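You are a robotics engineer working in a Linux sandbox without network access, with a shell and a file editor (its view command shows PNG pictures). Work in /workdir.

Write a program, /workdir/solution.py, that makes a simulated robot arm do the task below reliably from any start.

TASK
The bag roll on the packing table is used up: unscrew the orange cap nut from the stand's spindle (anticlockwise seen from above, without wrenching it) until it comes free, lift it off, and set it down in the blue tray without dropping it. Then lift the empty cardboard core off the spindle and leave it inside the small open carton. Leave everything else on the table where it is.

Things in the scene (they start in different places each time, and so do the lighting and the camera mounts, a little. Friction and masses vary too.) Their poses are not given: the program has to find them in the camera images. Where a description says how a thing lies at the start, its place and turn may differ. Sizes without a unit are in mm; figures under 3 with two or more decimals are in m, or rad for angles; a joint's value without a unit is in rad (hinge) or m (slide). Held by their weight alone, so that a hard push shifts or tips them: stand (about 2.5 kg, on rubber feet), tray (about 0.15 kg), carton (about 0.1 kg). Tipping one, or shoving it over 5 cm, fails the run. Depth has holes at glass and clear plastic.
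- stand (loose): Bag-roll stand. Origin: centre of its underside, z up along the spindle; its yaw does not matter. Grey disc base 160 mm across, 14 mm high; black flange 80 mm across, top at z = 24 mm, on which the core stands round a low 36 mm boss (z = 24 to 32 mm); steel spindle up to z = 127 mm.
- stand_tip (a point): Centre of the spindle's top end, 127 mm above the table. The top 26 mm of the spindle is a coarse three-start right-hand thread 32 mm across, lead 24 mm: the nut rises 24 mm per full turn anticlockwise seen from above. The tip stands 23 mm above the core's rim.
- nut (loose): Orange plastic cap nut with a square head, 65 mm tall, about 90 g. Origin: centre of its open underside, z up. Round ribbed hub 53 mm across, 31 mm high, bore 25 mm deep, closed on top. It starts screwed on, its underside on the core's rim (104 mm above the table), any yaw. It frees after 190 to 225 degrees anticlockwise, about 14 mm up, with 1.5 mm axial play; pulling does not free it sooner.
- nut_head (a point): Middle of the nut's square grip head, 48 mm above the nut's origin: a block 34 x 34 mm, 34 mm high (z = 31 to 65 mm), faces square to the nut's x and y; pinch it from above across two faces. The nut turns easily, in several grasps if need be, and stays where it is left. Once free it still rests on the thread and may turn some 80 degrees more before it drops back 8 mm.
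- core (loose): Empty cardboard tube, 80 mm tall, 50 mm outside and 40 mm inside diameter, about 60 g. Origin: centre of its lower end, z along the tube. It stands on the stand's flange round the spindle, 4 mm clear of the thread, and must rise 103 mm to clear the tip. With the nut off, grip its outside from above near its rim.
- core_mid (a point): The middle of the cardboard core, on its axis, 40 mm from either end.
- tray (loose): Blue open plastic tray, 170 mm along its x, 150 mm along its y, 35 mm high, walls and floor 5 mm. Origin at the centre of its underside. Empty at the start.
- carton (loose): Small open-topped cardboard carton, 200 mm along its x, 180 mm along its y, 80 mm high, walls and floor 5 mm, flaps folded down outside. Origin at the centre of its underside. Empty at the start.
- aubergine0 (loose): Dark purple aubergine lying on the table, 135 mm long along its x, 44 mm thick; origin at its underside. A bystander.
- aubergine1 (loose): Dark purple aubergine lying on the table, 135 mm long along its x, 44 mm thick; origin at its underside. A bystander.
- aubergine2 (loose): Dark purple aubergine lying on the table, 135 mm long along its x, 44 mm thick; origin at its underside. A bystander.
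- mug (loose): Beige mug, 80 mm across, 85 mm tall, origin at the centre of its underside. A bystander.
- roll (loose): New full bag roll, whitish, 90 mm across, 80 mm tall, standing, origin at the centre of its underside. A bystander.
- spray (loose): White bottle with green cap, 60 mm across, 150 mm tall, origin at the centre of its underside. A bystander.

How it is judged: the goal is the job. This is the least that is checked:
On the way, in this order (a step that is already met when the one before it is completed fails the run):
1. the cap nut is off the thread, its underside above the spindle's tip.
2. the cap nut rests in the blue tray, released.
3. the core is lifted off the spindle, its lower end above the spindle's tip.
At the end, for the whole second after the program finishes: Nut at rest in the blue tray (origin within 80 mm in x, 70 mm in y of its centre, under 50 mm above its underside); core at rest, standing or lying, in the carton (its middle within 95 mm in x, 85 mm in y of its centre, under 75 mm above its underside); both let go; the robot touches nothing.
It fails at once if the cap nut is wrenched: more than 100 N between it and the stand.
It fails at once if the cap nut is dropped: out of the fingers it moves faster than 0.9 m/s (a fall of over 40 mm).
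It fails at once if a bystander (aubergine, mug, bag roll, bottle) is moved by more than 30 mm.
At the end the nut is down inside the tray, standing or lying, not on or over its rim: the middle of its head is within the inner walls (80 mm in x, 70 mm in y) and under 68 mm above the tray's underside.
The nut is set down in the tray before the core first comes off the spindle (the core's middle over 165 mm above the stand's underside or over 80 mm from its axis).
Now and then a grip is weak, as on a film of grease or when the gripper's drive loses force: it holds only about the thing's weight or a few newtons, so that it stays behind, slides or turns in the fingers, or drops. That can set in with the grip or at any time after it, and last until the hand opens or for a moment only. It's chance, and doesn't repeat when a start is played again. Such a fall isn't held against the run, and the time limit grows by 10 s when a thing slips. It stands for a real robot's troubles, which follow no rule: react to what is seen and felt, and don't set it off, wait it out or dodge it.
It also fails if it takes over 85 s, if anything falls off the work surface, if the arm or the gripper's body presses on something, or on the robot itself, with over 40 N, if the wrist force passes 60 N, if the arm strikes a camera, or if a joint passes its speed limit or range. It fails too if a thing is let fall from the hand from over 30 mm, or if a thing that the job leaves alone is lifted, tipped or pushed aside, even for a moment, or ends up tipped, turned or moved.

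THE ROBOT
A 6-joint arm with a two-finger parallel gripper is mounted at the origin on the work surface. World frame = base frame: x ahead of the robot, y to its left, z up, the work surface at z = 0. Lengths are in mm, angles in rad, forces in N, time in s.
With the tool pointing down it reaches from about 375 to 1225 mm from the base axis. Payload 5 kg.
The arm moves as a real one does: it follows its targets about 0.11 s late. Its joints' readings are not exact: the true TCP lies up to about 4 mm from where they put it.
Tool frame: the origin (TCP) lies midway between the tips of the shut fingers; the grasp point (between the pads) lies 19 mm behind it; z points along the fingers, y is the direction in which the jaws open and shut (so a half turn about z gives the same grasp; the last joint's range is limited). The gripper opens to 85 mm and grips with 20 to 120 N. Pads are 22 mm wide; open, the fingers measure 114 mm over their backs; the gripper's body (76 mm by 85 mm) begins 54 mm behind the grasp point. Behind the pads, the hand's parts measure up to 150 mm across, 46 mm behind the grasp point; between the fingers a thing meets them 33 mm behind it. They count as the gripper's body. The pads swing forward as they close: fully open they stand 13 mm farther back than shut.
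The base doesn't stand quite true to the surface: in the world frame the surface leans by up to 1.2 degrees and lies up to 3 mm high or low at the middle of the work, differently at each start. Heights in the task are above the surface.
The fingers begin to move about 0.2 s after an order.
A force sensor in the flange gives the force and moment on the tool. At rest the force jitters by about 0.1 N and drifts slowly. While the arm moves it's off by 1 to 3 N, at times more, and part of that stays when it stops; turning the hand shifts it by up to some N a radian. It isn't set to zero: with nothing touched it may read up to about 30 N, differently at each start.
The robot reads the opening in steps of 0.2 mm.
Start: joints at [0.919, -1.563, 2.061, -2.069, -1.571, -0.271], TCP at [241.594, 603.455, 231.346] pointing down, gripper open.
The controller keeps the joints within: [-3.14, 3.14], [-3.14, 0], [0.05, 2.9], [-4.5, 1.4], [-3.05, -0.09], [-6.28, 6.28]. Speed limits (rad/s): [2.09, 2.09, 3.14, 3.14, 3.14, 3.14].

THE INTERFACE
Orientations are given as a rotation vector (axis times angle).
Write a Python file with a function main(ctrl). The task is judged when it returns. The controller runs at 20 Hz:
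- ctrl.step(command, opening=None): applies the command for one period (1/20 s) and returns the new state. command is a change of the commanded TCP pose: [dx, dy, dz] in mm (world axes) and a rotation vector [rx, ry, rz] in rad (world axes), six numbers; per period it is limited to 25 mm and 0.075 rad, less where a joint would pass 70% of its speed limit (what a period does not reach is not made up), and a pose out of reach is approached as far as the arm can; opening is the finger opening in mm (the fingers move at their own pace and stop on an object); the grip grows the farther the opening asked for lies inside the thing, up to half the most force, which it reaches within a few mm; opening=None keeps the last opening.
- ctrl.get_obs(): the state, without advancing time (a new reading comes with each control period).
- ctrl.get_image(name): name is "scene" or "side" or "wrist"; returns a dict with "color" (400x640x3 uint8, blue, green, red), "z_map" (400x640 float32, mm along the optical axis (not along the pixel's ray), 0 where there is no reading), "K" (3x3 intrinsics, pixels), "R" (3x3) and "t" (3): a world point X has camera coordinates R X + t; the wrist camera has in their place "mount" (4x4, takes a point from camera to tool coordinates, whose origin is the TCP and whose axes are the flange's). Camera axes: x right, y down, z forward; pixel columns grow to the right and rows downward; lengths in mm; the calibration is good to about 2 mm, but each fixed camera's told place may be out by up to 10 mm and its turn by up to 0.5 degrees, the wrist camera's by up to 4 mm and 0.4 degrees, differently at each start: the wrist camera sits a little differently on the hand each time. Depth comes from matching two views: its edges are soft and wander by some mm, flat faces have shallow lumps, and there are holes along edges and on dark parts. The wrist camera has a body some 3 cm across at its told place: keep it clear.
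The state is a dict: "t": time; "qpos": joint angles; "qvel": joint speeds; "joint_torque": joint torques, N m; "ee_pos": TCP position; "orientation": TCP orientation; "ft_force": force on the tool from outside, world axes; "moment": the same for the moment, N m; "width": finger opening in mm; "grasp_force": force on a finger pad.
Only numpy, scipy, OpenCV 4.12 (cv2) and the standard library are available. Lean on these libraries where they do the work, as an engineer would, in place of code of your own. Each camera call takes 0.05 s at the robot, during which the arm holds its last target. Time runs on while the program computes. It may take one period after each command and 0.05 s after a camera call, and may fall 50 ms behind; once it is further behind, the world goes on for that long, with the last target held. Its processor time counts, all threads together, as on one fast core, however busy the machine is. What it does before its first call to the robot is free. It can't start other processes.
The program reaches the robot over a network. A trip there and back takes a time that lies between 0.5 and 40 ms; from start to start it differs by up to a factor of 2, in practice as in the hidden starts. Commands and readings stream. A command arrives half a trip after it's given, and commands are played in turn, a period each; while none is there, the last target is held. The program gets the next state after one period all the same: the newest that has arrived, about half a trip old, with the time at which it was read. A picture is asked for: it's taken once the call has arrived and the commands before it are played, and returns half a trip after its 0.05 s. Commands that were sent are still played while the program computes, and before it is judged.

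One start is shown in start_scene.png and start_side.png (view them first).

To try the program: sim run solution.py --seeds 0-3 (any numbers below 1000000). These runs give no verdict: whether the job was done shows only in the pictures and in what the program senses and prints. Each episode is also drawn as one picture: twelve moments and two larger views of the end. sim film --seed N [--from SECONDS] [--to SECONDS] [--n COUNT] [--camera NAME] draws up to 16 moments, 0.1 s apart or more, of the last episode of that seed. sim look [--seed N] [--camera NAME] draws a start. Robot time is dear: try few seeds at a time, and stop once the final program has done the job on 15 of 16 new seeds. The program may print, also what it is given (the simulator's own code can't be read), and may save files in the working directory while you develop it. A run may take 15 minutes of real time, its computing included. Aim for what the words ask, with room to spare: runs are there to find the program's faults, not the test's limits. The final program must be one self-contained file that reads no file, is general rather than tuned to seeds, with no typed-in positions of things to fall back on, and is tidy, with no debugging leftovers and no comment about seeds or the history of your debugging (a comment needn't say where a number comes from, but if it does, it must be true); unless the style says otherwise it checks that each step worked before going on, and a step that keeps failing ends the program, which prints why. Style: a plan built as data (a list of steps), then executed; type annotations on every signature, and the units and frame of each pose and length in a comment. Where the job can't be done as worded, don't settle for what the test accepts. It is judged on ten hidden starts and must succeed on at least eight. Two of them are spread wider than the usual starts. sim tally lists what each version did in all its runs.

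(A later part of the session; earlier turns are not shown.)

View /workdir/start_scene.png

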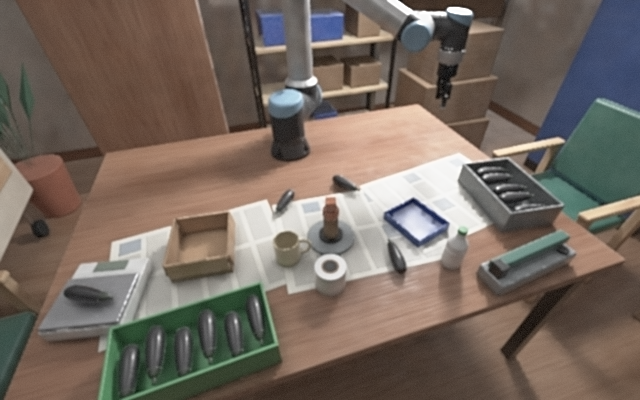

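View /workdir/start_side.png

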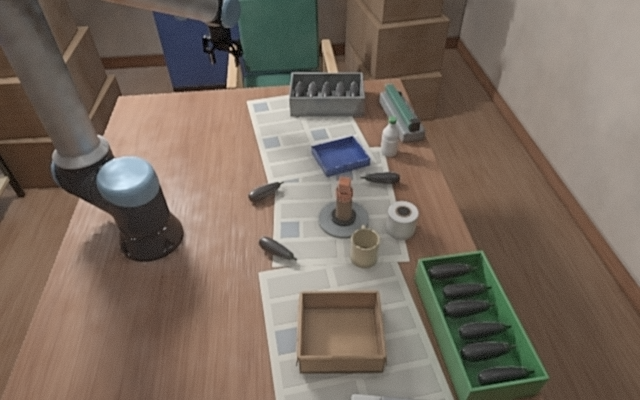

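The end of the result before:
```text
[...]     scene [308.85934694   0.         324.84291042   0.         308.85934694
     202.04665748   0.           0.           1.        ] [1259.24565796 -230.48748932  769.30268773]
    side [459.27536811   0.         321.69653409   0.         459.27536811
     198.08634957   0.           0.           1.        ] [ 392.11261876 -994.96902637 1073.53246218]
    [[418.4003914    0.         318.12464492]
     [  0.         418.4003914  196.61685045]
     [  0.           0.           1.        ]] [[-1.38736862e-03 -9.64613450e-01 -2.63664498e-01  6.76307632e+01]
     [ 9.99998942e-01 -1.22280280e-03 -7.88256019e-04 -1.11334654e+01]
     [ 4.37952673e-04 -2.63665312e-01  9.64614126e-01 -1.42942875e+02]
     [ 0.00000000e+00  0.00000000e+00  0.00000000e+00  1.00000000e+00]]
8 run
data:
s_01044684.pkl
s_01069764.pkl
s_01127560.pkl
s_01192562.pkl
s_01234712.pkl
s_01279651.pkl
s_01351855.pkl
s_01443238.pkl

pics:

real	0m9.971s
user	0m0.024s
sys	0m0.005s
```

```bash
cd /workdir; cat > v1.py <<'E'
import pickle,glob,numpy as np,cv2,os
fs=sorted(glob.glob('data/s_*.pkl'),key=os.path.getmtime)
D=[pickle.load(open(f,'rb')) for f in fs]
print(fs)
for n in('scene','side'):
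    ims=[d[n]['color'] for d in D]+[D[0]['wrist']['color']]
    cv2.imwrite(f'pics/all_{n}.png',np.vstack([np.hstack(ims[i:i+3]) for i in(0,3,6)]))
def cloud(im):
    z=im['z_map'];K=im['K'];v,u=np.mgrid[:400,:640]
    P=np.dstack([(u-K[0,2])/K[0,0]*z,(v-K[1,2])/K[1,1]*z,z])
    return (P-im['t'])@im['R']
rows=[]
for d in D[:2]:
    r=[]
    for n in('scene','side'):
        P=cloud(d[n]);h=cv2.applyColorMap(np.clip((P[...,2]+20)*255/200,0,255).astype('u1'),cv2.COLORMAP_TURBO);h[d[n]['z_map']==0]=0;r.append(h)
    rows.append(np.hstack(r))
cv2.imwrite('pics/h.png',cv2.resize(np.vstack(rows),None,fx=1.5,fy=1.5,interpolation=0))
E
python3 v1.py
```

View /workdir/pics/all_scene.png

View /workdir/pics/all_side.png

View /workdir/pics/h.png

```text
['data/s_01192562.pkl', 'data/s_01069764.pkl', 'data/s_01443238.pkl', 'data/s_01044684.pkl', 'data/s_01127560.pkl', 'data/s_01351855.pkl', 'data/s_01234712.pkl', 'data/s_01279651.pkl']
```

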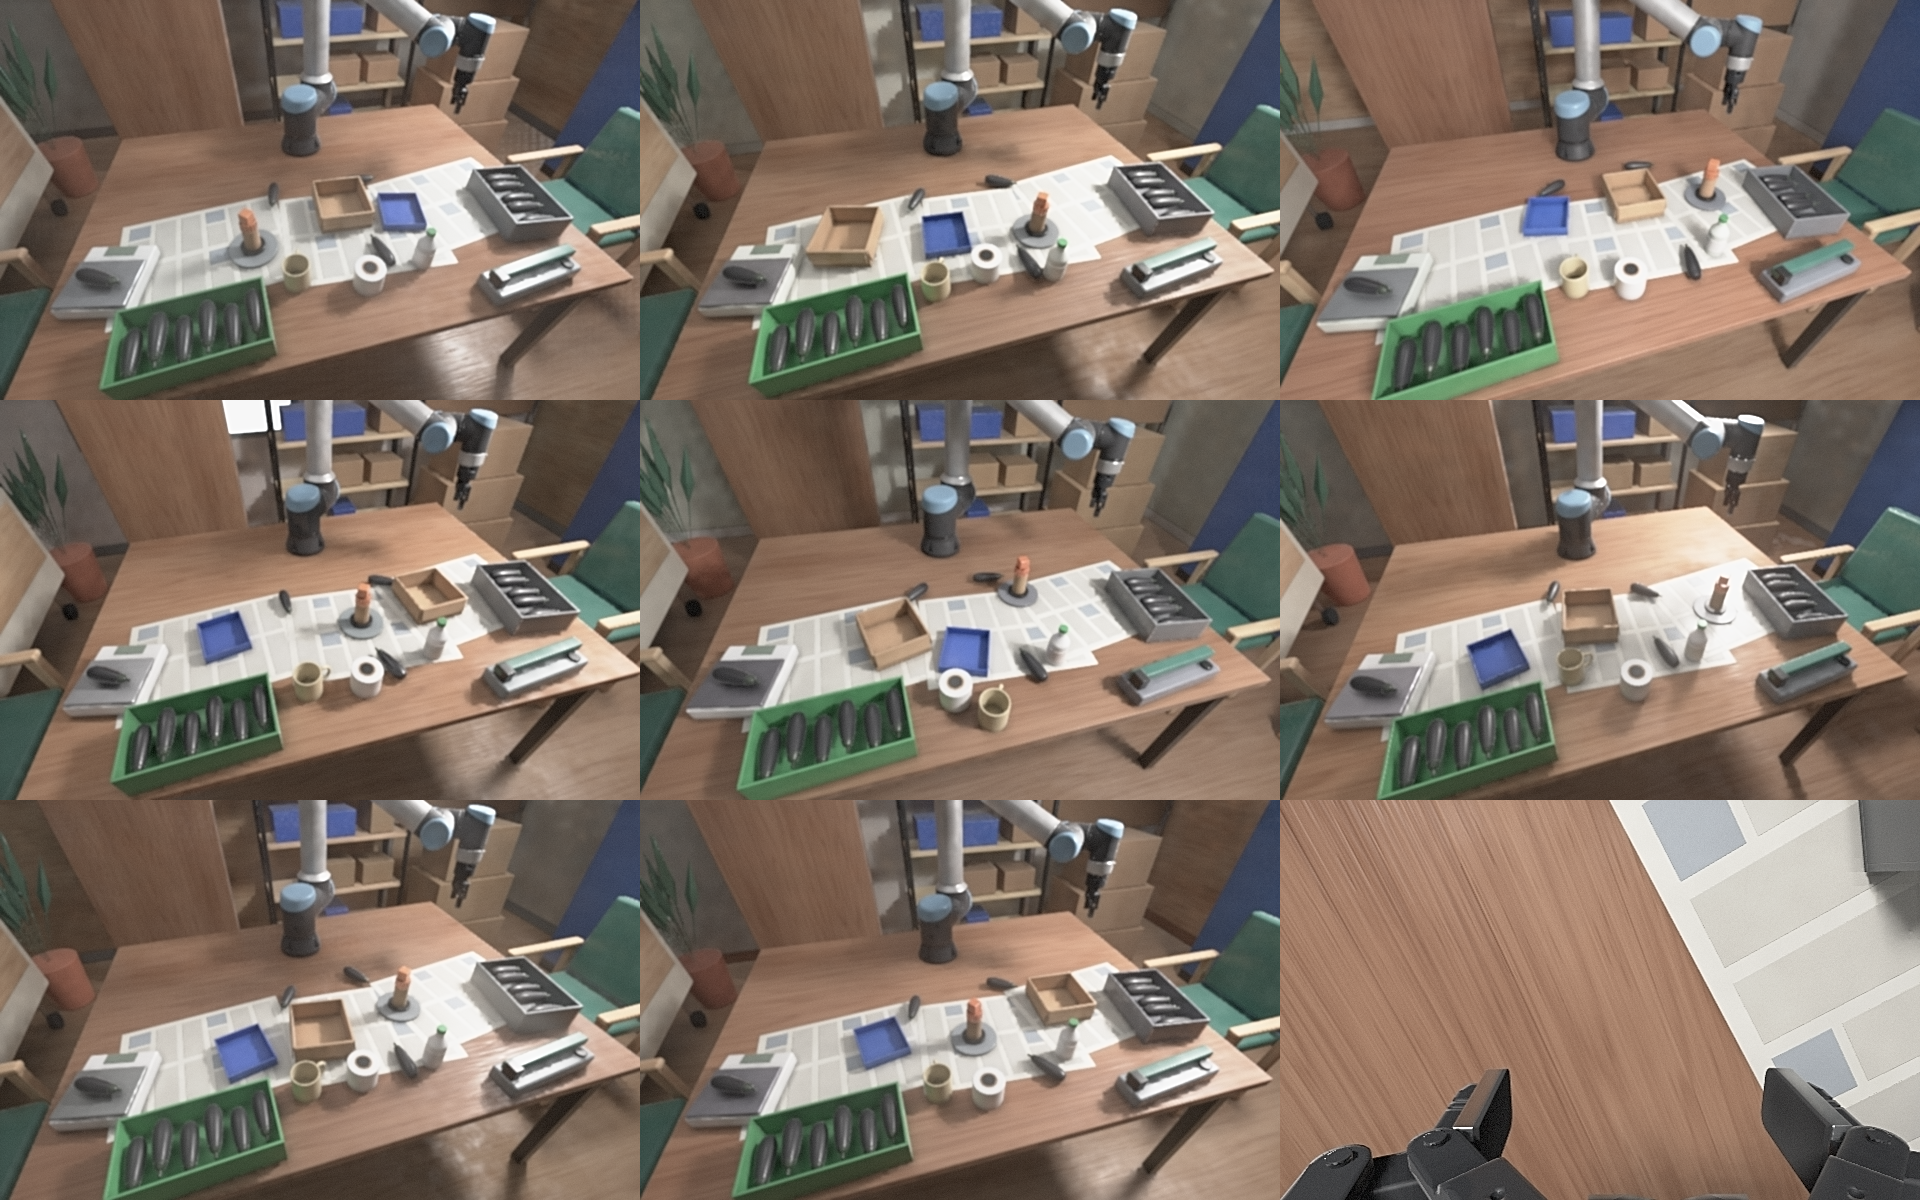

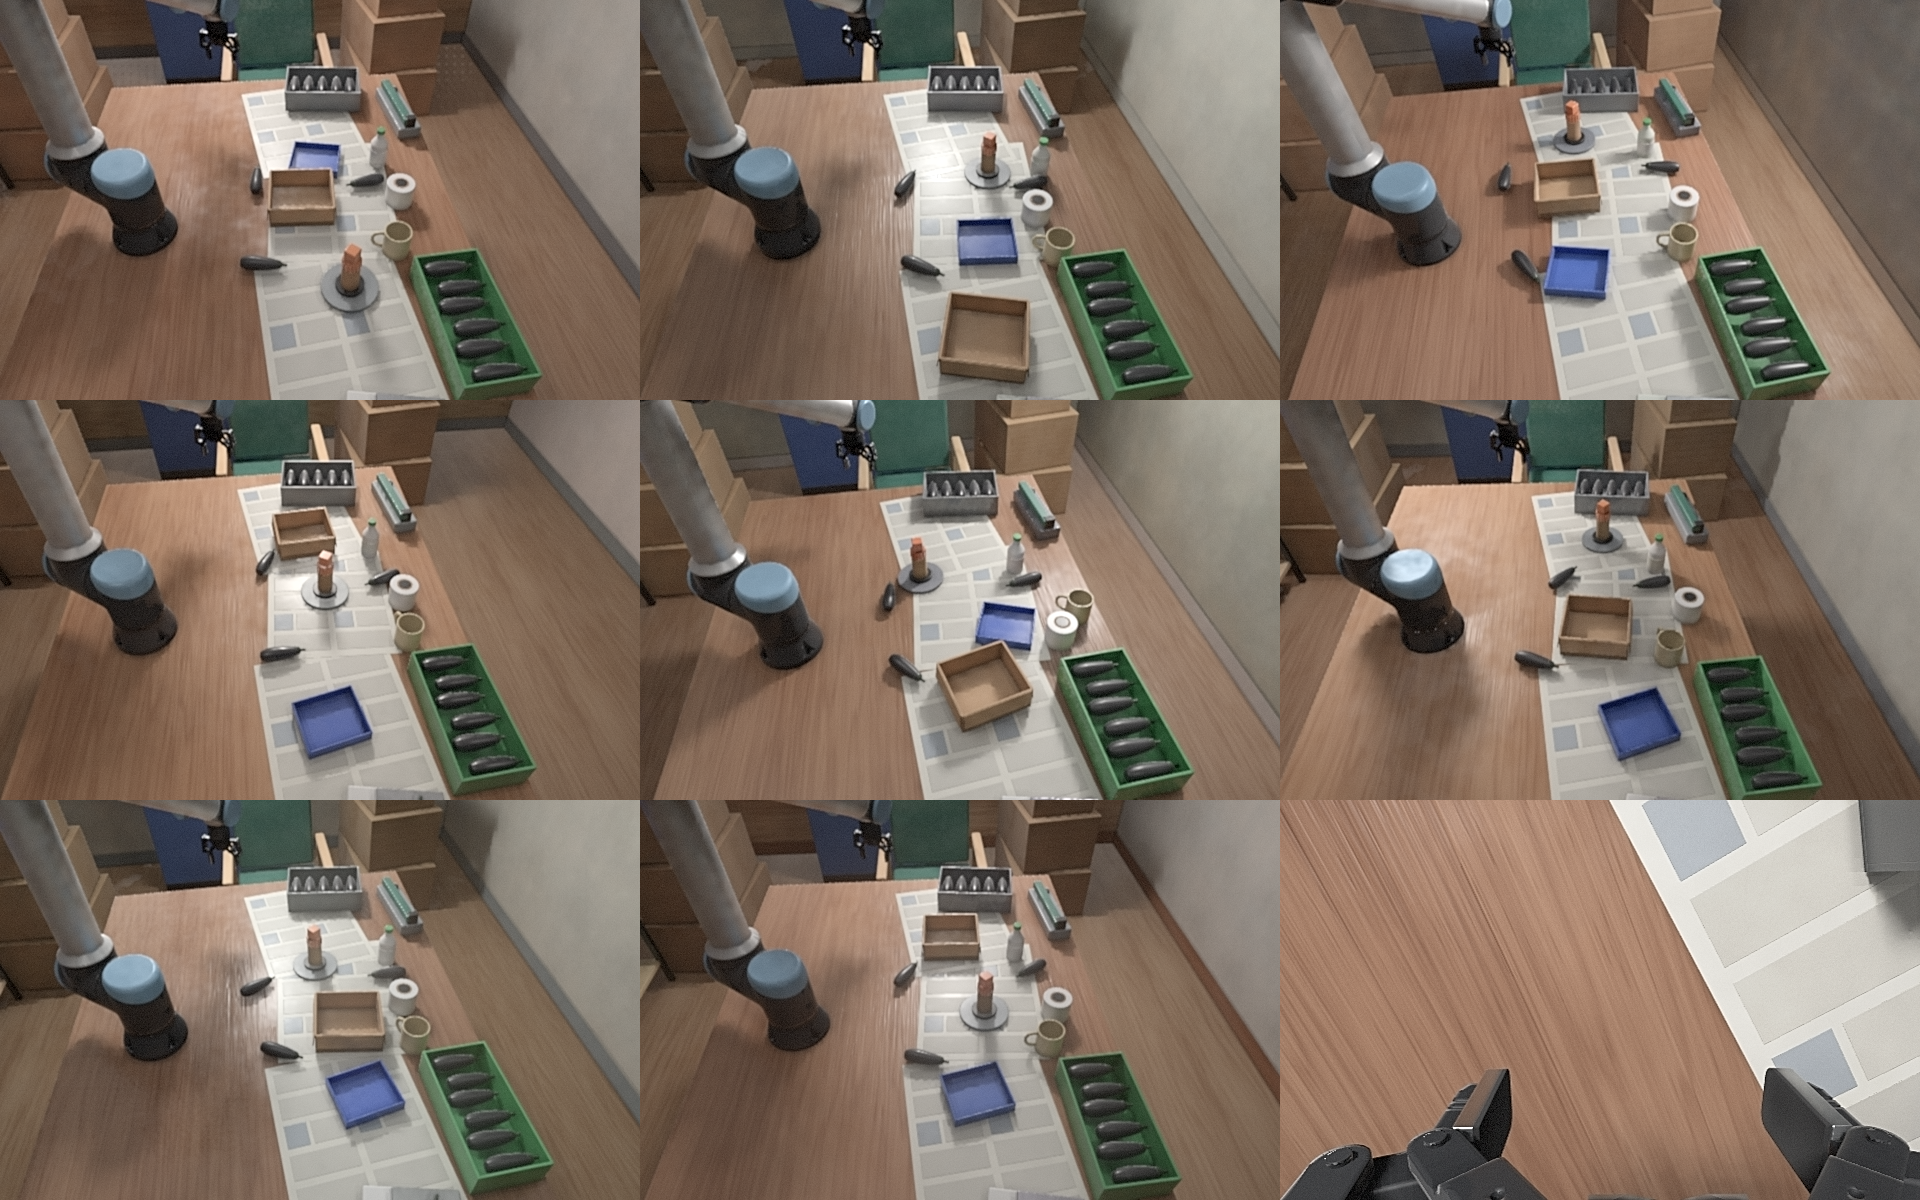

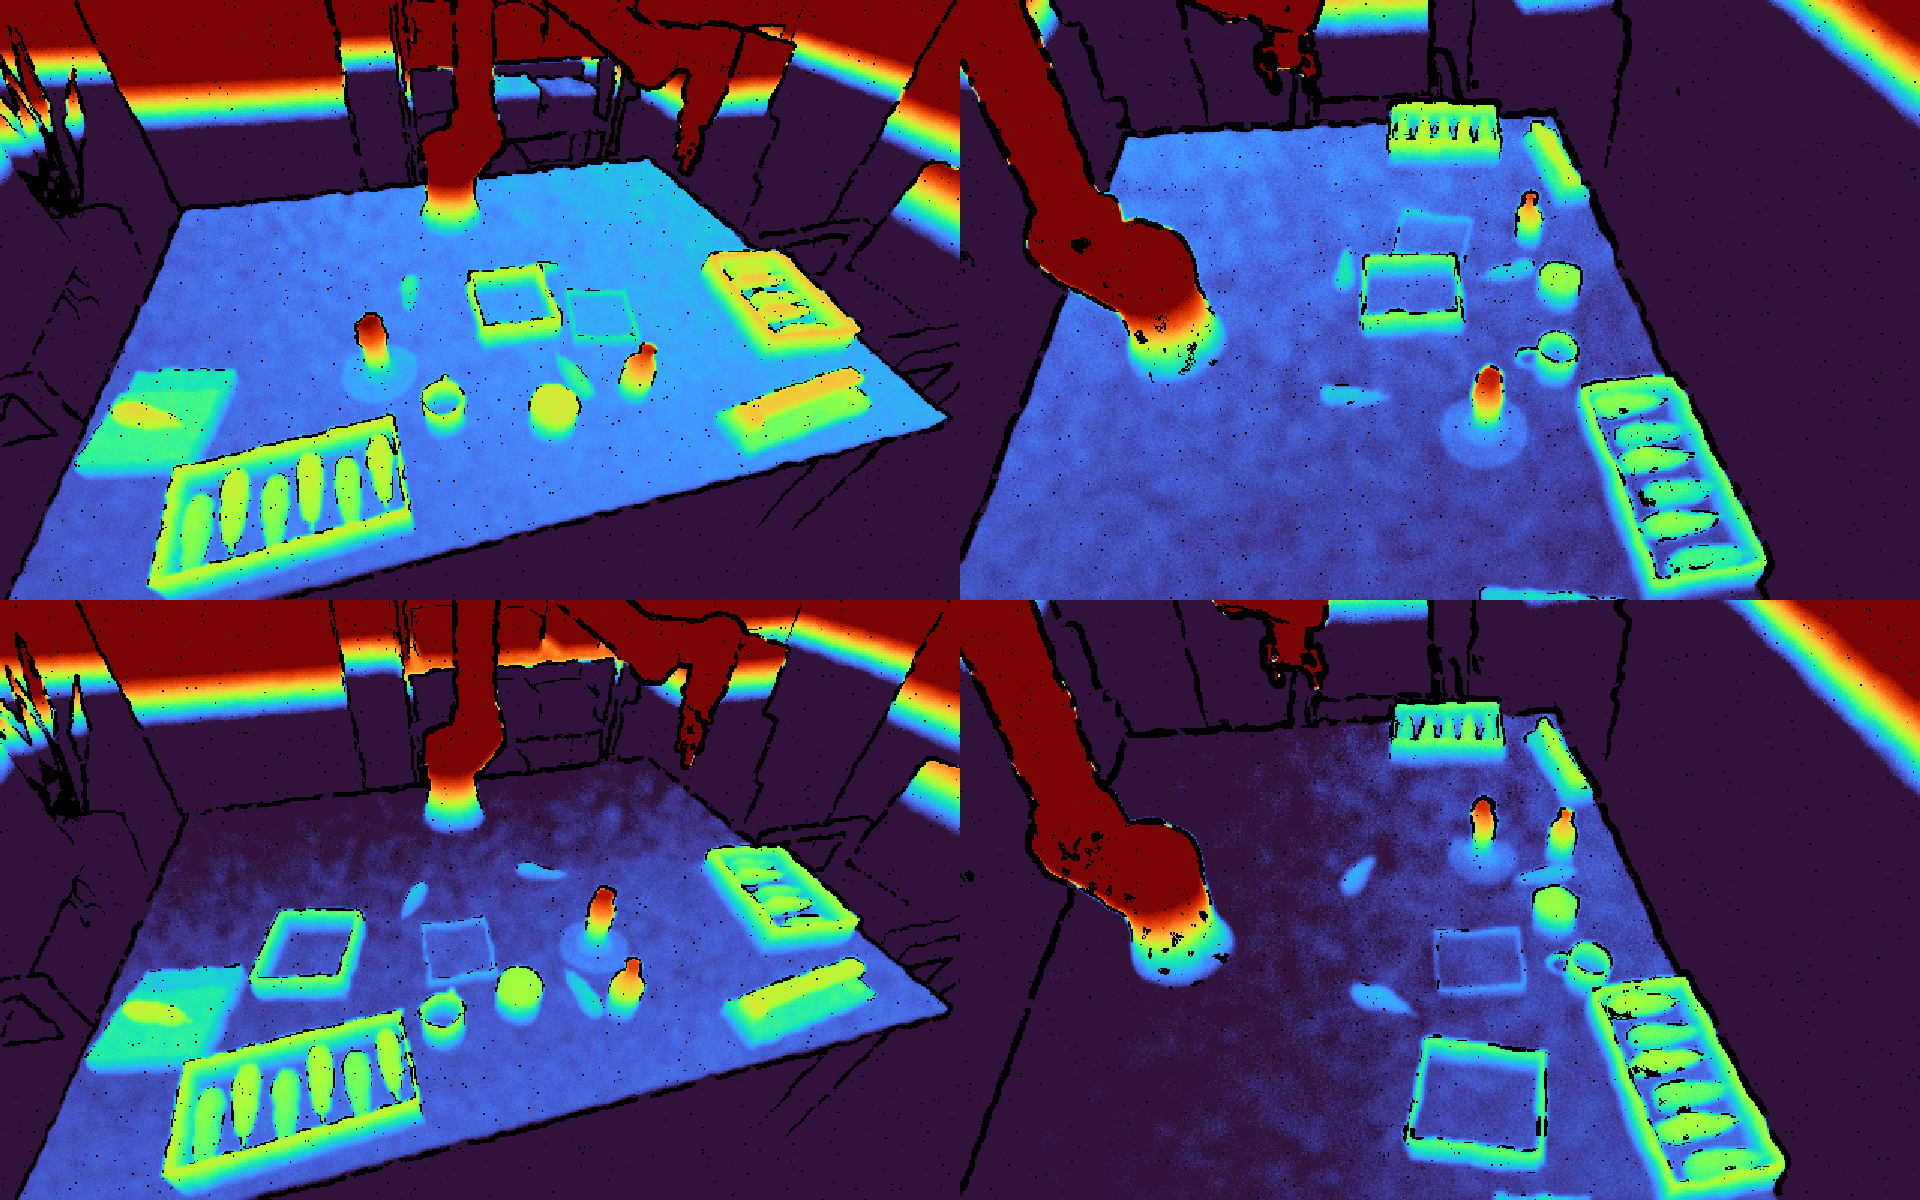

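```bash
cd /workdir; cat > per.py <<'E'
import numpy as np, cv2
from dataclasses import dataclass
from scipy.spatial.transform import Rotation
CELL=4.0
def cloud(im,R,c):
    z=im['z_map'];K=im['K'];v,u=np.indices(z.shape,dtype=np.float32)
    P=np.dstack([(u-K[0,2])/K[0,0]*z,(v-K[1,2])/K[1,1]*z,z])
    return P@R.T+c
def plane(P):
    A=np.c_[P[:,:2],np.ones(len(P))];c=np.zeros(3)
    for tol in(40,20,10,6,4):
        k=abs(P[:,2]-A@c)<tol
        c=np.linalg.lstsq(A[k],P[k,2],rcond=None)[0]
    return c
def fixed(im):
    P=cloud(im,im['R'].T,-im['R'].T@im['t'])
    r=np.hypot(P[...,0],P[...,1])
    ok=(im['z_map']>0)&(r>250)&(r<1100)&(P[...,0]>100)
    c=plane(P[ok][::15])
    P[...,2]-=P[...,:2]@c[:2]+c[2]
    return P,ok,cv2.cvtColor(im['color'],cv2.COLOR_BGR2HSV),c
O=np.array([0,-1100.]);SH=(275,550)
def occ(xy):
    g=np.zeros(SH,np.float32);ij=((xy-O)/CELL).astype(int);g[ij[:,0],ij[:,1]]=1;return g
def rect(g,size,filled):
    best=(-9,)
    for a in np.arange(0,180,6):
        T=np.zeros((81,81),np.float32)
        def fill(m,v):cv2.fillConvexPoly(T,np.int32(cv2.boxPoints(((40,40),((size[0]+m)/CELL,(size[1]+m)/CELL),float(a)))[:,::-1]*16),v,shift=4)
        fill(56,-.5);fill(24,0);fill(4,1)
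        if not filled: fill(-24,0);fill(-56,-.5)
        s=cv2.matchTemplate(g,T/(T>0).sum().astype('f4'),cv2.TM_CCORR)
        _,m,_,(j,i)=cv2.minMaxLoc(s)
        if m>best[0]:best=(m,O+(np.array([i,j])+40.5)*CELL,a)
    return best
def survey(ims):
    V=[fixed(i) for i in ims];N=[];B=[];C=[]
    for P,ok,hsv,c in V:
        h=P[...,2];H,S,Vv=cv2.split(hsv)
        warm=((H<22)|(H>172))&(S>55)
        N.append(P[ok&warm&(h>110)&(h<180)][:,:2]);B.append(P[ok&(H>105)&(H<130)&(S>90)&(h>-10)&(h<45)][:,:2]);C.append(P[ok&warm&(h>45)&(h<95)][:,:2])
    k=np.ones((3,3),'u1')
    g=cv2.blur(occ(np.vstack(N)),(13,13));_,m,_,(j,i)=cv2.minMaxLoc(g)
    return (m,O+(np.array([i,j])+.5)*CELL),rect(cv2.morphologyEx(occ(np.vstack(B)),cv2.MORPH_CLOSE,k),(170,150),True),rect(cv2.dilate(occ(np.vstack(C)),k),(200,180),False),[v[3] for v in V],np.dstack([occ(np.vstack(x)) for x in(B,C,N)])
if __name__=='__main__':
    import glob,pickle,time
    np.set_printoptions(precision=4,suppress=True);G=[]
    for f in sorted(glob.glob('data/s_*')):
        d=pickle.load(open(f,'rb'));print(f)
        for ns in(['scene'],['side'],['scene','side']):
            t=time.process_time();r=survey([d[n] for n in ns]);print(' ',*[('%.2f'%x[0],*map(str,x[1:])) for x in r[:3]],r[3][0],'%.2f'%(time.process_time()-t))
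        G.append(r[4]*255)
    G.append(G[0]*0)
    cv2.imwrite('pics/g.png',np.vstack([np.hstack(G[i:i+3]) for i in(0,3,6)]))
E
python3 per.py
```

View /workdir/pics/g.png

```text
data/s_01044684.pkl
  ('0.51', '[566.  98.]') ('0.86', '[ 518. -378.]', '12') ('0.93', '[522. 370.]', '6') [ 0.0038  0.0223 -7.0213] 0.23
  ('0.41', '[578.  98.]') ('0.89', '[ 530. -374.]', '12') ('0.77', '[534. 374.]', '6') [ 0.0124  0.0175 -6.8583] 0.21
  ('0.68', '[578.  98.]') ('0.96', '[ 526. -374.]', '12') ('0.71', '[526. 374.]', '6') [ 0.0038  0.0223 -7.0213] 0.22
data/s_01069764.pkl
  ('0.52', '[642. 198.]') ('0.84', '[ 586. -106.]', '0') ('0.87', '[ 534. -422.]', '168') [  0.0221   0.0033 -17.4224] 0.19
  ('0.43', '[638. 194.]') ('0.29', '[ 594. -106.]', '84') ('0.96', '[ 534. -422.]', '168') [  0.0248  -0.0028 -23.1136] 0.19
  ('0.64', '[642. 198.]') ('0.94', '[ 586. -106.]', '174') ('0.86', '[ 534. -422.]', '168') [  0.0221   0.0033 -17.4224] 0.21
data/s_01127560.pkl
  ('0.46', '[418. 226.]') ('0.84', '[658. -50.]', '156') ('0.91', '[ 546. -270.]', '12') [-0.004   0.0138  4.224 ] 0.19
  ('0.49', '[410. 230.]') ('0.55', '[654. -34.]', '66') ('0.94', '[ 542. -258.]', '12') [0.0051 0.022  0.3566] 0.20
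  ('0.68', '[418. 226.]') ('0.93', '[662. -38.]', '162') ('0.85', '[ 546. -262.]', '12') [-0.004   0.0138  4.224 ] 0.21
data/s_01192562.pkl
  ('0.57', '[ 586. -266.]') ('0.65', '[542. 262.]', '168') ('0.85', '[482.  58.]', '174') [-0.0068  0.0177 19.394 ] 0.20
  ('0.67', '[ 582. -266.]') ('0.20', '[534. 298.]', '54') ('0.86', '[474.  66.]', '0') [-0.0051  0.015   2.3773] 0.19
  ('0.84', '[ 582. -266.]') ('0.80', '[546. 278.]', '168') ('0.80', '[478.  66.]', '174') [-0.0068  0.0177 19.394 ] 0.21
data/s_01234712.pkl
  ('0.44', '[522. 250.]') ('0.87', '[ 582. -298.]', '12') ('0.87', '[582. -58.]', '174') [ 0.0043  0.0187 -0.5855] 0.19
  ('0.44', '[518. 254.]') ('0.90', '[ 586. -298.]', '12') ('0.87', '[582. -50.]', '174') [ 0.012   0.0159 -8.1995] 0.19
  ('0.63', '[522. 254.]') ('0.95', '[ 586. -298.]', '12') ('0.88', '[582. -54.]', '174') [ 0.0043  0.0187 -0.5855] 0.20
data/s_01279651.pkl
  ('0.51', '[582.  18.]') ('0.80', '[ 526. -286.]', '12') ('0.87', '[494. 370.]', '0') [-0.0166 -0.0026 16.9135] 0.20
  ('0.52', '[582.   6.]') ('0.30', '[ 534. -290.]', '12') ('0.61', '[494. 370.]', '84') [-0.014   0.0014 13.0388] 0.20
  ('0.74', '[582.  10.]') ('0.87', '[ 526. -294.]', '12') ('0.74', '[494. 370.]', '0') [-0.0166 -0.0026 16.9135] 0.22
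data/s_01351855.pkl
  ('0.20', '[562. 394.]') ('0.80', '[ 590. -370.]', '24') ('0.71', '[506. -58.]', '174') [-0.0104  0.0044  7.5152] 0.19
  ('0.47', '[566. 410.]') ('0.92', '[ 598. -366.]', '12') ('0.87', '[510. -50.]', '174') [-0.0056  0.0019  8.6774] 0.19
  ('0.49', '[566. 410.]') ('0.95', '[ 594. -366.]', '12') ('0.75', '[506. -50.]', '174') [-0.0104  0.0044  7.5152] 0.20
data/s_01443238.pkl
  ('0.42', '[486. 414.]') ('0.88', '[ 434. -194.]', '162') ('0.86', '[438. 130.]', '0') [-0.0158  0.0039 -0.5767] 0.19
  ('0.42', '[486. 414.]') ('0.92', '[ 438. -194.]', '168') ('0.74', '[438. 130.]', '0') [-0.0193 -0.0021 -0.2413] 0.20
  ('0.60', '[486. 414.]') ('0.97', '[ 438. -194.]', '168') ('0.77', '[434. 130.]', '0') [-0.0158  0.0039 -0.5767] 0.21
[ WARN:0@5.189] global loadsave.cpp:1063 imwrite_ Unsupported depth image for selected encoder is fallbacked to CV_8U.
```

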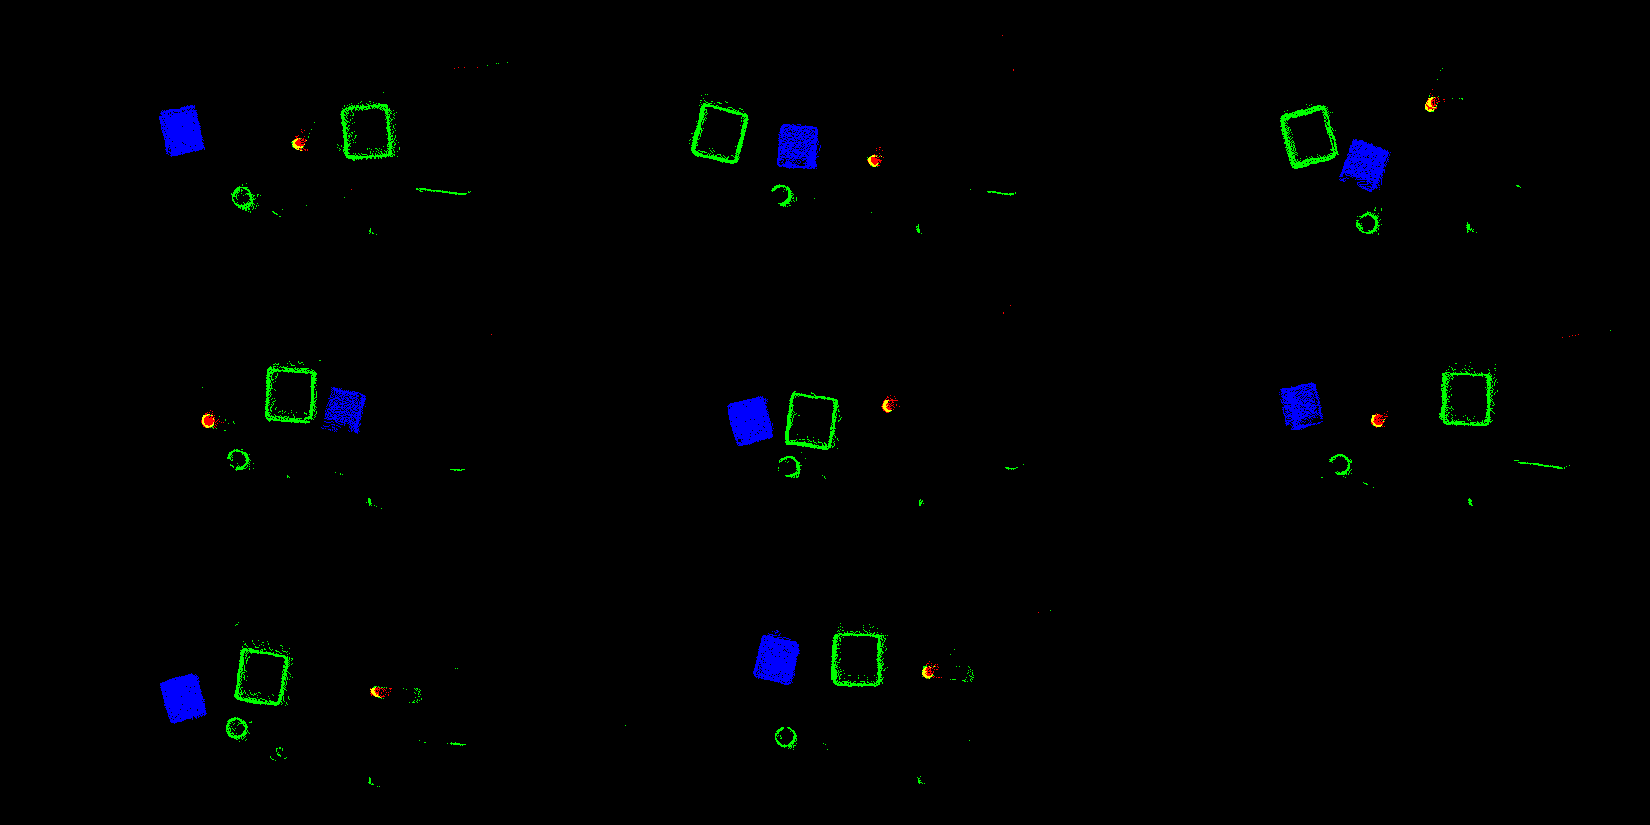

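```bash
cd /workdir; (sed '/^if __name__/,$d' per.py; cat <<'E'
import pickle
def main(ctrl):
    o=ctrl.get_obs();ims=[ctrl.get_image(n) for n in('scene','side')]
    r=survey(ims);xy=r[0][1]
    S=dict(p=o['ee_pos'].copy(),R=Rotation.from_rotvec(o['orientation']));S['y']=np.arctan2(*S['R'].as_matrix()[1::-1,0]);log=[];shots=[]
    def to(p,y,op=None):
        R=Rotation.from_euler('z',y)*Rotation.from_euler('x',np.pi)
        o=ctrl.step(np.r_[p-S['p'],(R*S['R'].inv()).as_rotvec()],op);S.update(p=p,R=R,y=y);log.append((p,y,o));return o
    def mv(p,y):
        p=np.array(p,float);p0,y0=S['p'],S['y'];n=int(max(np.linalg.norm(p-p0)/20,abs(y-y0)/.07)*1.57)+6
        for i in range(1,n+1):
            s=.5-.5*np.cos(np.pi*i/n);to(p0+s*(p-p0),y0+s*(y-y0))
        for i in range(8):o=to(p,y)
        print(o['t'],o['ee_pos']-p,o['ft_force'],o['qpos'][5])
        shots.append((ctrl.get_image('wrist'),o))
    y=S['y']
    mv([*xy,260],y);mv([*xy,205],y)
    for k in(1,2,3):mv([*xy,205],y-k*np.pi/2)
    for i in range(25):o=to(S['p'],S['y'],0)
    shots.append((ctrl.get_image('wrist'),o))
    pickle.dump((r,log,shots),open('/workdir/data/w_%08d.pkl'%int(abs(ims[0]['t'][0])*1e4),'wb'))
E
) > ex.py; sim run ex.py --seeds 5-6
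cat > v2.py <<'E'
from per import *
import glob,pickle
rows=[]
for f in sorted(glob.glob('data/w_*')):
    r,log,shots=pickle.load(open(f,'rb'));a=[];b=[]
    for im,o in [shots[i] for i in(0,1,5)]:
        R=Rotation.from_rotvec(o['orientation']).as_matrix();M=im['mount']
        P=cloud(im,R@M[:3,:3],R@M[:3,3]+o['ee_pos'])
        h=cv2.applyColorMap(np.clip((P[...,2]+20)*255/250,0,255).astype('u1'),cv2.COLORMAP_TURBO);h[im['z_map']==0]=0
        a.append(im['color']);b.append(h)
    rows+=[np.hstack(a),np.hstack(b)]
cv2.imwrite('pics/w.png',np.vstack(rows))
E
python3 v2.py; python3 -c "import matplotlib"
```

View /workdir/pics/w.png

```text
seed 5: ran (13.71 s, 0.17 s of it while the program computed)
  peaks (forces smoothed over 0.04 s; joint_speed as a share of its limit): {'wrist_N': 1.19, 'joint_speed': 0.38}
  printed:
    2.5833 [ 0.0019495  -0.00510952 -0.00336244] [  2.79282692 -14.34256185  -2.28687603] -1.0692324087110463
    3.5333 [-0.00463807 -0.00383836 -0.0064114 ] [  2.56396585 -14.90990103  -2.67292098] -1.0692434055604931
    6.0417 [ 0.00121317 -0.00125746 -0.00047793] [  6.2058483 -16.6274555  -2.4754259] 0.501527587901569
    8.5417 [ 7.80645663e-05 -1.43476567e-03 -1.49126127e-03] [  4.36872114 -18.61020977  -2.46191181] 2.072325044183778
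    11.05 [-0.00045812 -0.00180431 -0.00120472] [  1.73846126 -17.71799611  -1.85209942] 3.643125159770979
seed 6: ran (13.61 s, 0.17 s of it while the program computed)
  peaks (forces smoothed over 0.04 s; joint_speed as a share of its limit): {'wrist_N': 1.23, 'joint_speed': 0.38}
  printed:
    2.4333 [ 0.00228807 -0.00271187 -0.00321764] [-7.32950174 16.98945026  1.80592123] -0.8146959983035751
    3.4 [-0.00369087 -0.00143501 -0.00985238] [-6.34438248 16.33698721  2.35073597] -0.814705982790883
    5.9083 [-0.00500924  0.00015174 -0.00646302] [-4.55271729 11.94510998  2.39582694] 0.7560748846190316
    8.425 [-0.00404898  0.00236783 -0.00066229] [-9.5632166  10.43935166  2.22105836] 2.3268692343002657
    10.9333 [-0.00114202  0.00025709 -0.00064163] [-11.50872635  14.71326861   2.56478526] 3.8976672554104796
seed 5 drawn, picture: /workdir/pics/film_10_5.png
seed 6 drawn, picture: /workdir/pics/film_10_6.png
2 run
Traceback (most recent call last):
  File "<string>", line 1, in <module>
    import matplotlib
ModuleNotFoundError: No module named 'matplotlib'
```

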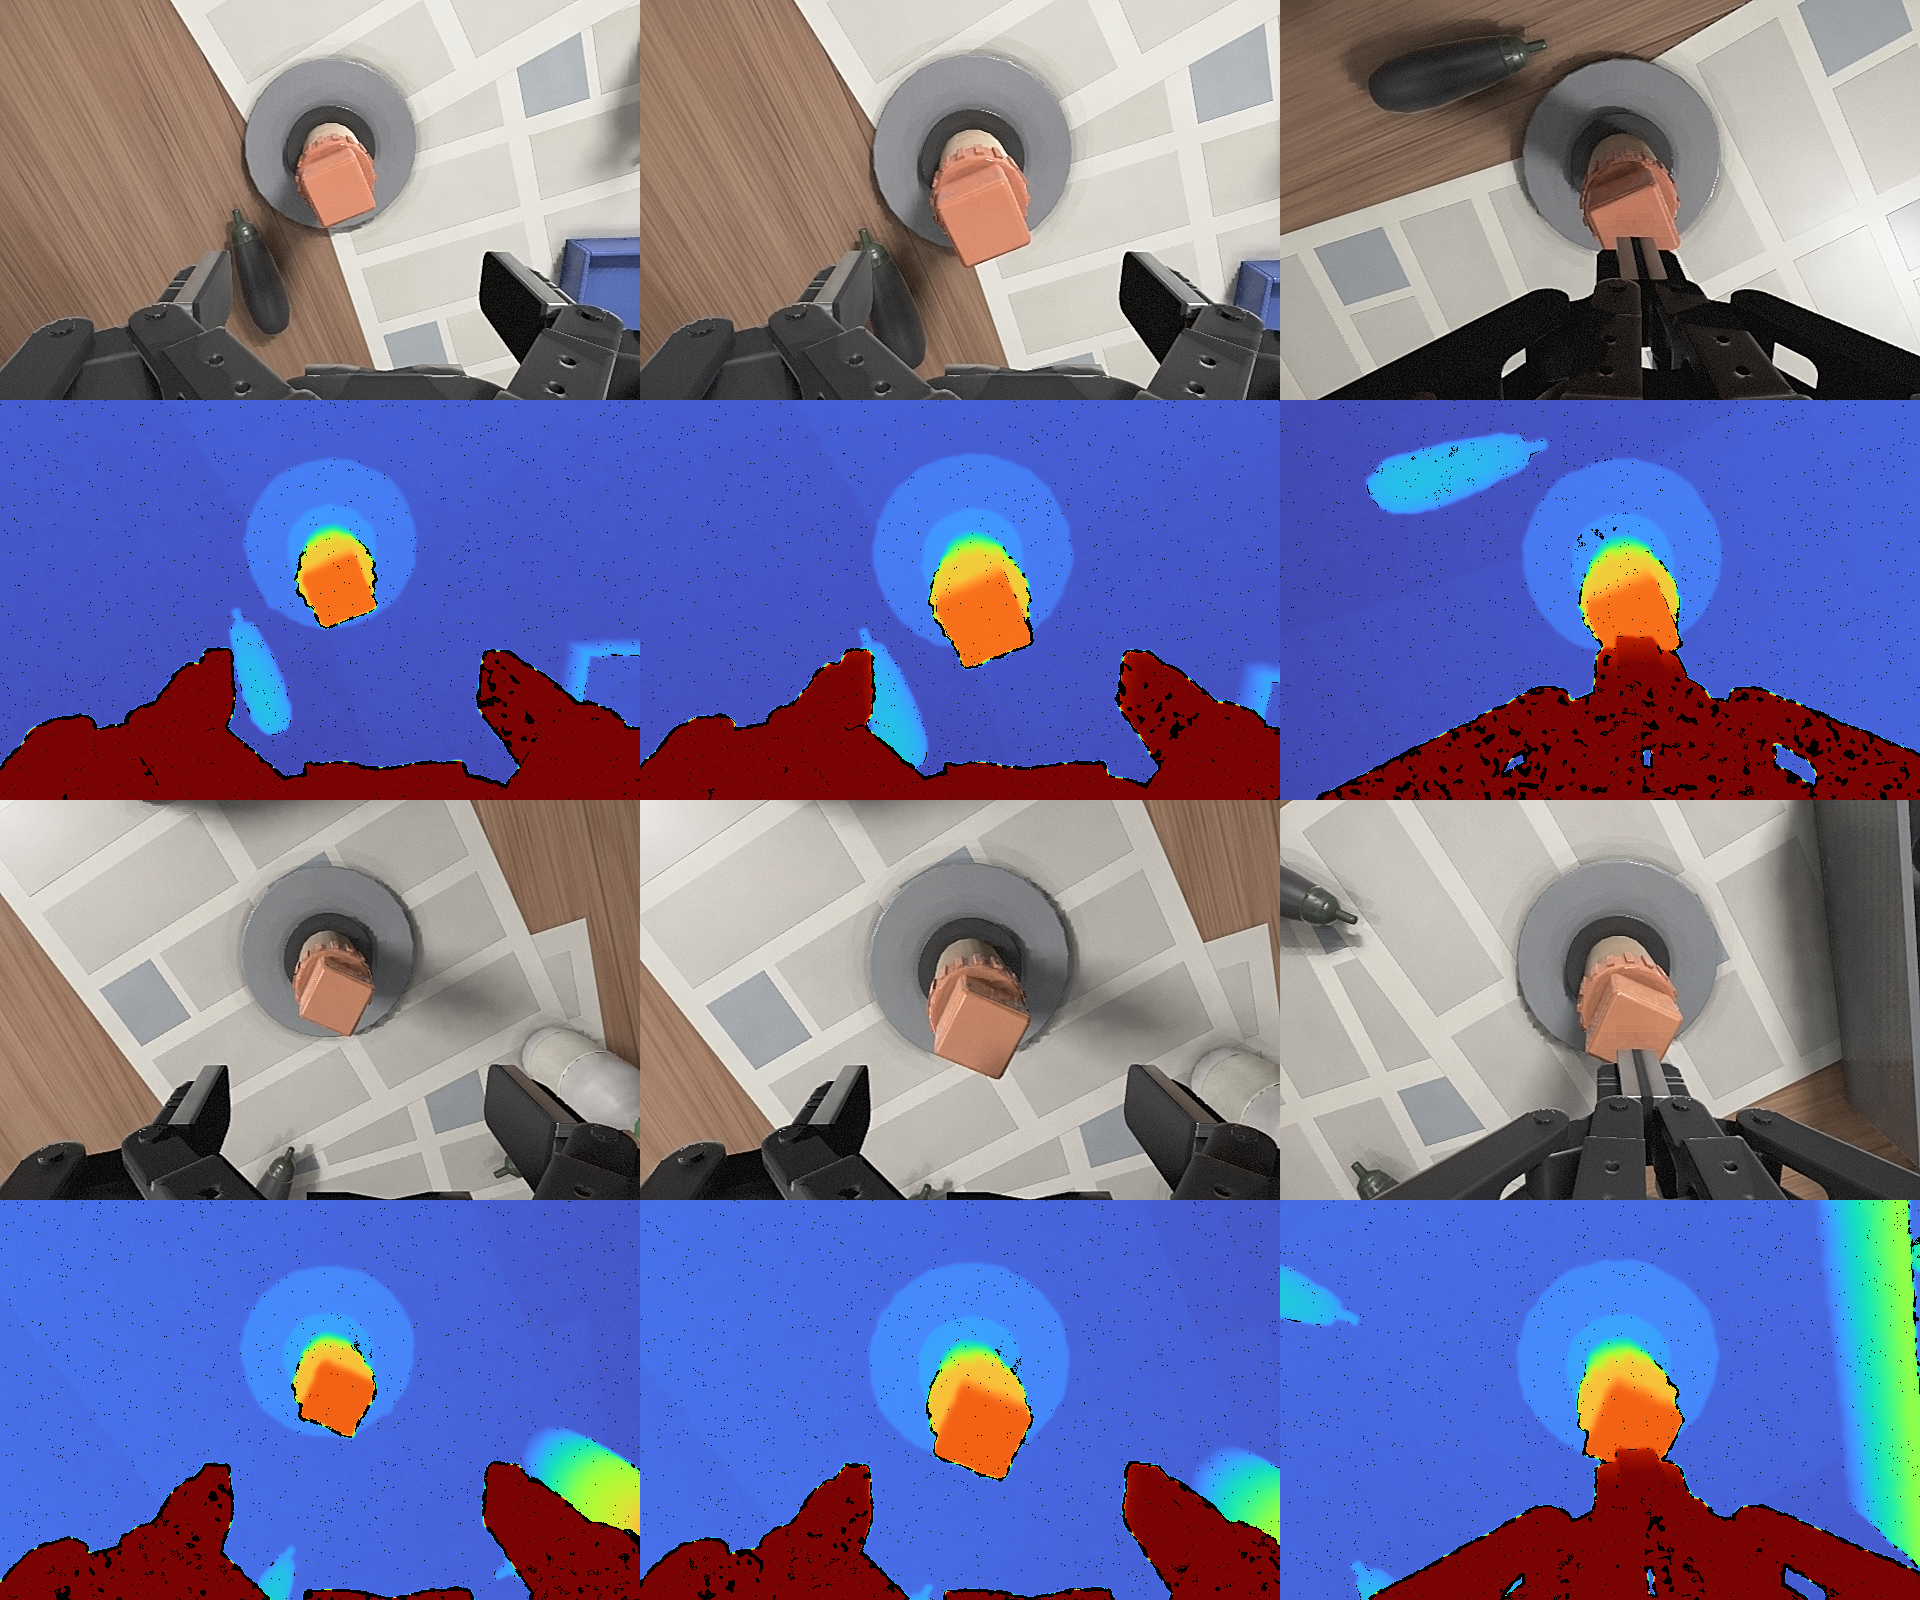

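```bash
cd /workdir; cat > v3.py <<'E'
from per import *
import glob,pickle
np.set_printoptions(precision=3,suppress=True,linewidth=150)
for f in sorted(glob.glob('data/w_*')):
    r,log,shots=pickle.load(open(f,'rb'));xy=r[0][1];print(r[3])
    for im,o in shots[:5]:
        R=Rotation.from_rotvec(o['orientation']).as_matrix();M=im['mount']
        P=cloud(im,R@M[:3,:3],R@M[:3,3]+o['ee_pos']);ok=im['z_map']>0
        d=np.linalg.norm(P[...,:2]-xy,axis=2)
        c=plane(P[ok&(d>100)][::15]);h=P[...,2]-P[...,:2]@c[:2]-c[2]
        m=ok&(d<45)&(h>155)&(h<190);top=np.median(h[m]);m&=abs(h-top)<2.5
        m2=cv2.morphologyEx(m.astype('u1'),cv2.MORPH_CLOSE,np.ones((5,5),'u1'))
        cs=max(cv2.findContours(m2,0,1)[0],key=cv2.contourArea)[:,0]
        ray=np.c_[cs,np.ones(len(cs))]@np.linalg.inv(im['K']).T@(R@M[:3,:3]).T;C=R@M[:3,3]+o['ee_pos'];zt=np.median(P[m][:,2])
        E=(C+ray*((zt-C[2])/ray[:,2:]))[:,:2].astype('f4');mo=cv2.moments(E);ce=np.array([mo['m10'],mo['m01']])/mo['m00']
        Q=P[m][:,:2]-ce;z=Q[:,0]+1j*Q[:,1]
        rr=cv2.minAreaRect(E)
        print(c[:2]*57.3,'top %.1f %.1f'%(top,zt),ce,'side %.1f'%mo['m00']**.5,'yaw %.1f'%(np.degrees(np.angle(-(z**4).sum())/4)%90),np.r_[rr[0],rr[1],rr[2]])
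    for p,y,o in log[55:215:5]:print('%.2f %.2f'%(o['t'],y),o['ft_force'],o['moment'])
    print([(round(o['width'],1),round(o['grasp_force'])) for p,y,o in log[-25:]])
E
python3 v3.py
```

```text
[array([-0.004,  0.014,  4.224]), array([0.005, 0.022, 0.357])]
[0.379 0.853] top 168.4 173.2 [421.186 233.151] side 31.0 yaw 1.4 [420.897 233.04   32.276  32.314   1.493]
[0.405 0.905] top 168.5 173.2 [421.156 233.515] side 31.6 yaw 1.6 [421.152 233.288  32.79   33.278   1.852]
[0.476 0.96 ] top 168.3 173.2 [422.065 225.973] side 31.5 yaw 1.8 [421.74  225.742  33.657  32.601   2.811]
[0.406 1.   ] top 168.5 173.2 [414.428 225.008] side 31.9 yaw 2.0 [414.439 224.993  32.713  33.404   2.414]
[0.411 1.   ] top 168.2 173.2 [413.46  232.501] side 31.7 yaw 2.2 [413.507 232.678  33.257  32.644   2.568]
3.13 1.19 [  2.854 -15.537  -3.053] [-0.912 -0.27   0.613]
3.38 1.19 [  2.675 -14.925  -2.491] [-0.894 -0.257  0.611]
3.69 1.18 [  2.796 -14.895  -2.599] [-0.893 -0.269  0.626]
3.94 1.08 [  2.608 -14.886  -2.198] [-0.905 -0.258  0.623]
4.19 0.88 [  3.073 -14.771  -2.235] [-0.92  -0.294  0.616]
4.44 0.61 [  4.326 -13.63   -2.098] [-0.903 -0.321  0.535]
4.69 0.31 [  4.869 -14.47   -2.803] [-0.982 -0.379  0.441]
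4.94 0.03 [  4.5   -14.48   -2.389] [-0.997 -0.375  0.271]
5.19 -0.20 [  5.907 -15.295  -2.086] [-1.009 -0.371  0.115]
5.44 -0.34 [  5.588 -16.067  -3.331] [-1.111 -0.385 -0.015]
5.69 -0.38 [  5.971 -16.462  -2.654] [-1.116 -0.407 -0.085]
5.94 -0.38 [  5.968 -16.367  -2.445] [-1.114 -0.385 -0.075]
6.24 -0.40 [  5.899 -16.313  -2.62 ] [-1.102 -0.397 -0.082]
6.49 -0.52 [  6.553 -16.413  -2.749] [-1.084 -0.405 -0.153]
6.74 -0.74 [  5.165 -17.537  -1.989] [-1.134 -0.347 -0.245]
6.99 -1.02 [  5.87  -16.693  -3.193] [-1.178 -0.309 -0.412]
7.24 -1.32 [  5.382 -18.275  -2.206] [-1.219 -0.271 -0.58 ]
7.49 -1.59 [  6.479 -18.082  -2.39 ] [-1.196 -0.264 -0.717]
7.74 -1.81 [  4.787 -18.297  -2.758] [-1.186 -0.2   -0.764]
7.99 -1.93 [  5.144 -18.832  -2.775] [-1.201 -0.196 -0.793]
8.24 -1.95 [  4.223 -18.831  -2.554] [-1.187 -0.161 -0.786]
8.49 -1.95 [  4.492 -18.852  -2.601] [-1.184 -0.179 -0.784]
8.80 -1.99 [  4.436 -18.658  -2.241] [-1.186 -0.157 -0.774]
9.05 -2.13 [  4.024 -18.767  -2.014] [-1.158 -0.163 -0.766]
9.30 -2.36 [  3.581 -19.216  -2.1  ] [-1.171 -0.13  -0.753]
9.55 -2.65 [  3.161 -18.871  -2.915] [-1.132 -0.085 -0.674]
9.80 -2.95 [  2.619 -19.404  -2.649] [-1.078 -0.064 -0.536]
10.05 -3.21 [  1.773 -18.165  -1.713] [-1.041 -0.073 -0.37 ]
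10.30 -3.41 [  1.855 -17.977  -3.199] [-1.025 -0.086 -0.216]
10.55 -3.51 [  1.587 -17.63   -2.535] [-0.996 -0.079 -0.132]
10.80 -3.52 [  1.659 -17.749  -1.995] [-1.01  -0.082 -0.098]
11.05 -3.52 [  1.738 -17.718  -1.852] [-1.018 -0.087 -0.1  ]
[(85.5, 0), (85.5, 0), (85.5, 0), (85.5, 0), (79.9, 0), (73.3, 0), (66.2, 0), (59.1, 0), (51.5, 0), (44.0, 0), (36.2, 0), (28.2, 0), (20.2, 0), (12.2, 0), (4.7, 0), (0.2, 0), (0.0, 0), (0.0, 0), (0.0, 0), (0.0, 0), (0.0, 0), (0.0, 0), (0.0, 0), (0.0, 0), (0.0, 0)]
[array([-0.01 ,  0.004,  7.515]), array([-0.006,  0.002,  8.677])]
[-0.826  0.128] top 167.7 177.9 [567.082 414.474] side 30.7 yaw 43.0 [566.988 414.311  32.192  32.695  44.181]
[-0.833  0.118] top 167.5 177.9 [566.685 414.469] side 31.3 yaw 45.2 [566.804 414.308  32.563  32.71   45.611]
[-0.709  0.479] top 167.2 177.9 [565.951 410.854] side 31.5 yaw 43.6 [566.011 410.901  32.63   33.06   43.236]
[-0.584  0.163] top 167.4 177.9 [562.298 411.508] side 31.4 yaw 43.3 [562.297 411.564  33.731  32.51   41.601]
[-0.717  0.027] top 167.3 177.9 [563.018 415.447] side 31.4 yaw 44.3 [563.038 415.624  32.669  32.339  44.216]
3.15 1.19 [-6.683 16.625  2.216] [0.399 0.16  0.081]
3.40 1.19 [-6.344 16.337  2.351] [0.405 0.143 0.099]
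3.71 1.13 [-6.958 16.435  2.117] [0.421 0.167 0.081]
3.96 0.97 [-5.517 16.635  1.588] [0.423 0.162 0.02 ]
4.21 0.73 [-5.874 16.044  2.636] [ 0.38   0.15  -0.094]
4.46 0.43 [-5.258 15.786  1.368] [ 0.386  0.168 -0.246]
4.71 0.14 [-5.254 14.217  2.897] [ 0.347  0.174 -0.355]
4.96 -0.12 [-4.549 13.446  1.975] [ 0.329  0.179 -0.426]
5.21 -0.30 [-5.288 12.528  2.28 ] [ 0.298  0.223 -0.479]
5.46 -0.38 [-4.794 12.131  2.744] [ 0.307  0.225 -0.466]
5.71 -0.38 [-4.563 11.944  2.22 ] [ 0.3    0.203 -0.449]
6.03 -0.38 [-4.566 11.949  2.337] [ 0.303  0.211 -0.457]
6.28 -0.46 [-4.986 12.203  2.86 ] [ 0.317  0.219 -0.474]
6.53 -0.64 [-6.019 11.524  1.591] [ 0.313  0.233 -0.458]
6.78 -0.90 [-5.368 11.228  2.721] [ 0.312  0.247 -0.418]
7.03 -1.20 [-7.071 10.808  2.586] [ 0.322  0.295 -0.339]
7.28 -1.49 [-7.145 10.028  2.351] [ 0.334  0.295 -0.222]
7.53 -1.73 [-8.066  9.609  1.641] [ 0.345  0.286 -0.09 ]
7.78 -1.89 [-8.596 10.197  2.187] [0.349 0.294 0.028]
8.03 -1.95 [-9.258 10.248  2.113] [0.36  0.306 0.088]
8.28 -1.95 [-9.416 10.31   2.25 ] [0.372 0.326 0.098]
8.58 -1.96 [-9.417 10.397  2.463] [0.378 0.324 0.116]
8.83 -2.06 [-9.327 10.501  2.49 ] [0.38  0.318 0.136]
9.08 -2.26 [-9.312 10.764  2.417] [0.377 0.311 0.209]
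9.33 -2.53 [-9.481 10.68   1.756] [0.373 0.314 0.339]
9.58 -2.83 [-10.549  12.508   1.47 ] [0.423 0.301 0.457]
9.83 -3.11 [-11.217  13.103   2.315] [0.447 0.286 0.569]
10.08 -3.34 [-11.543  14.157   3.724] [0.469 0.264 0.623]
10.33 -3.49 [-11.23   14.215   2.032] [0.469 0.259 0.646]
10.58 -3.52 [-11.03   14.616   2.603] [0.485 0.251 0.65 ]
10.83 -3.52 [-11.487  14.686   2.722] [0.478 0.263 0.66 ]
11.15 -3.52 [-11.637  14.71    2.504] [0.477 0.26  0.662]
[(85.5, 0), (85.5, 0), (85.5, 0), (85.5, 0), (81.0, 0), (74.4, 0), (67.5, 0), (60.2, 0), (52.8, 0), (45.3, 0), (37.5, 0), (29.5, 0), (21.5, 0), (13.5, 0), (6.0, 0), (0.4, 0), (0.0, 0), (0.0, 0), (0.0, 0), (0.0, 0), (0.0, 0), (0.0, 0), (0.0, 0), (0.0, 0), (0.0, 0)]
```

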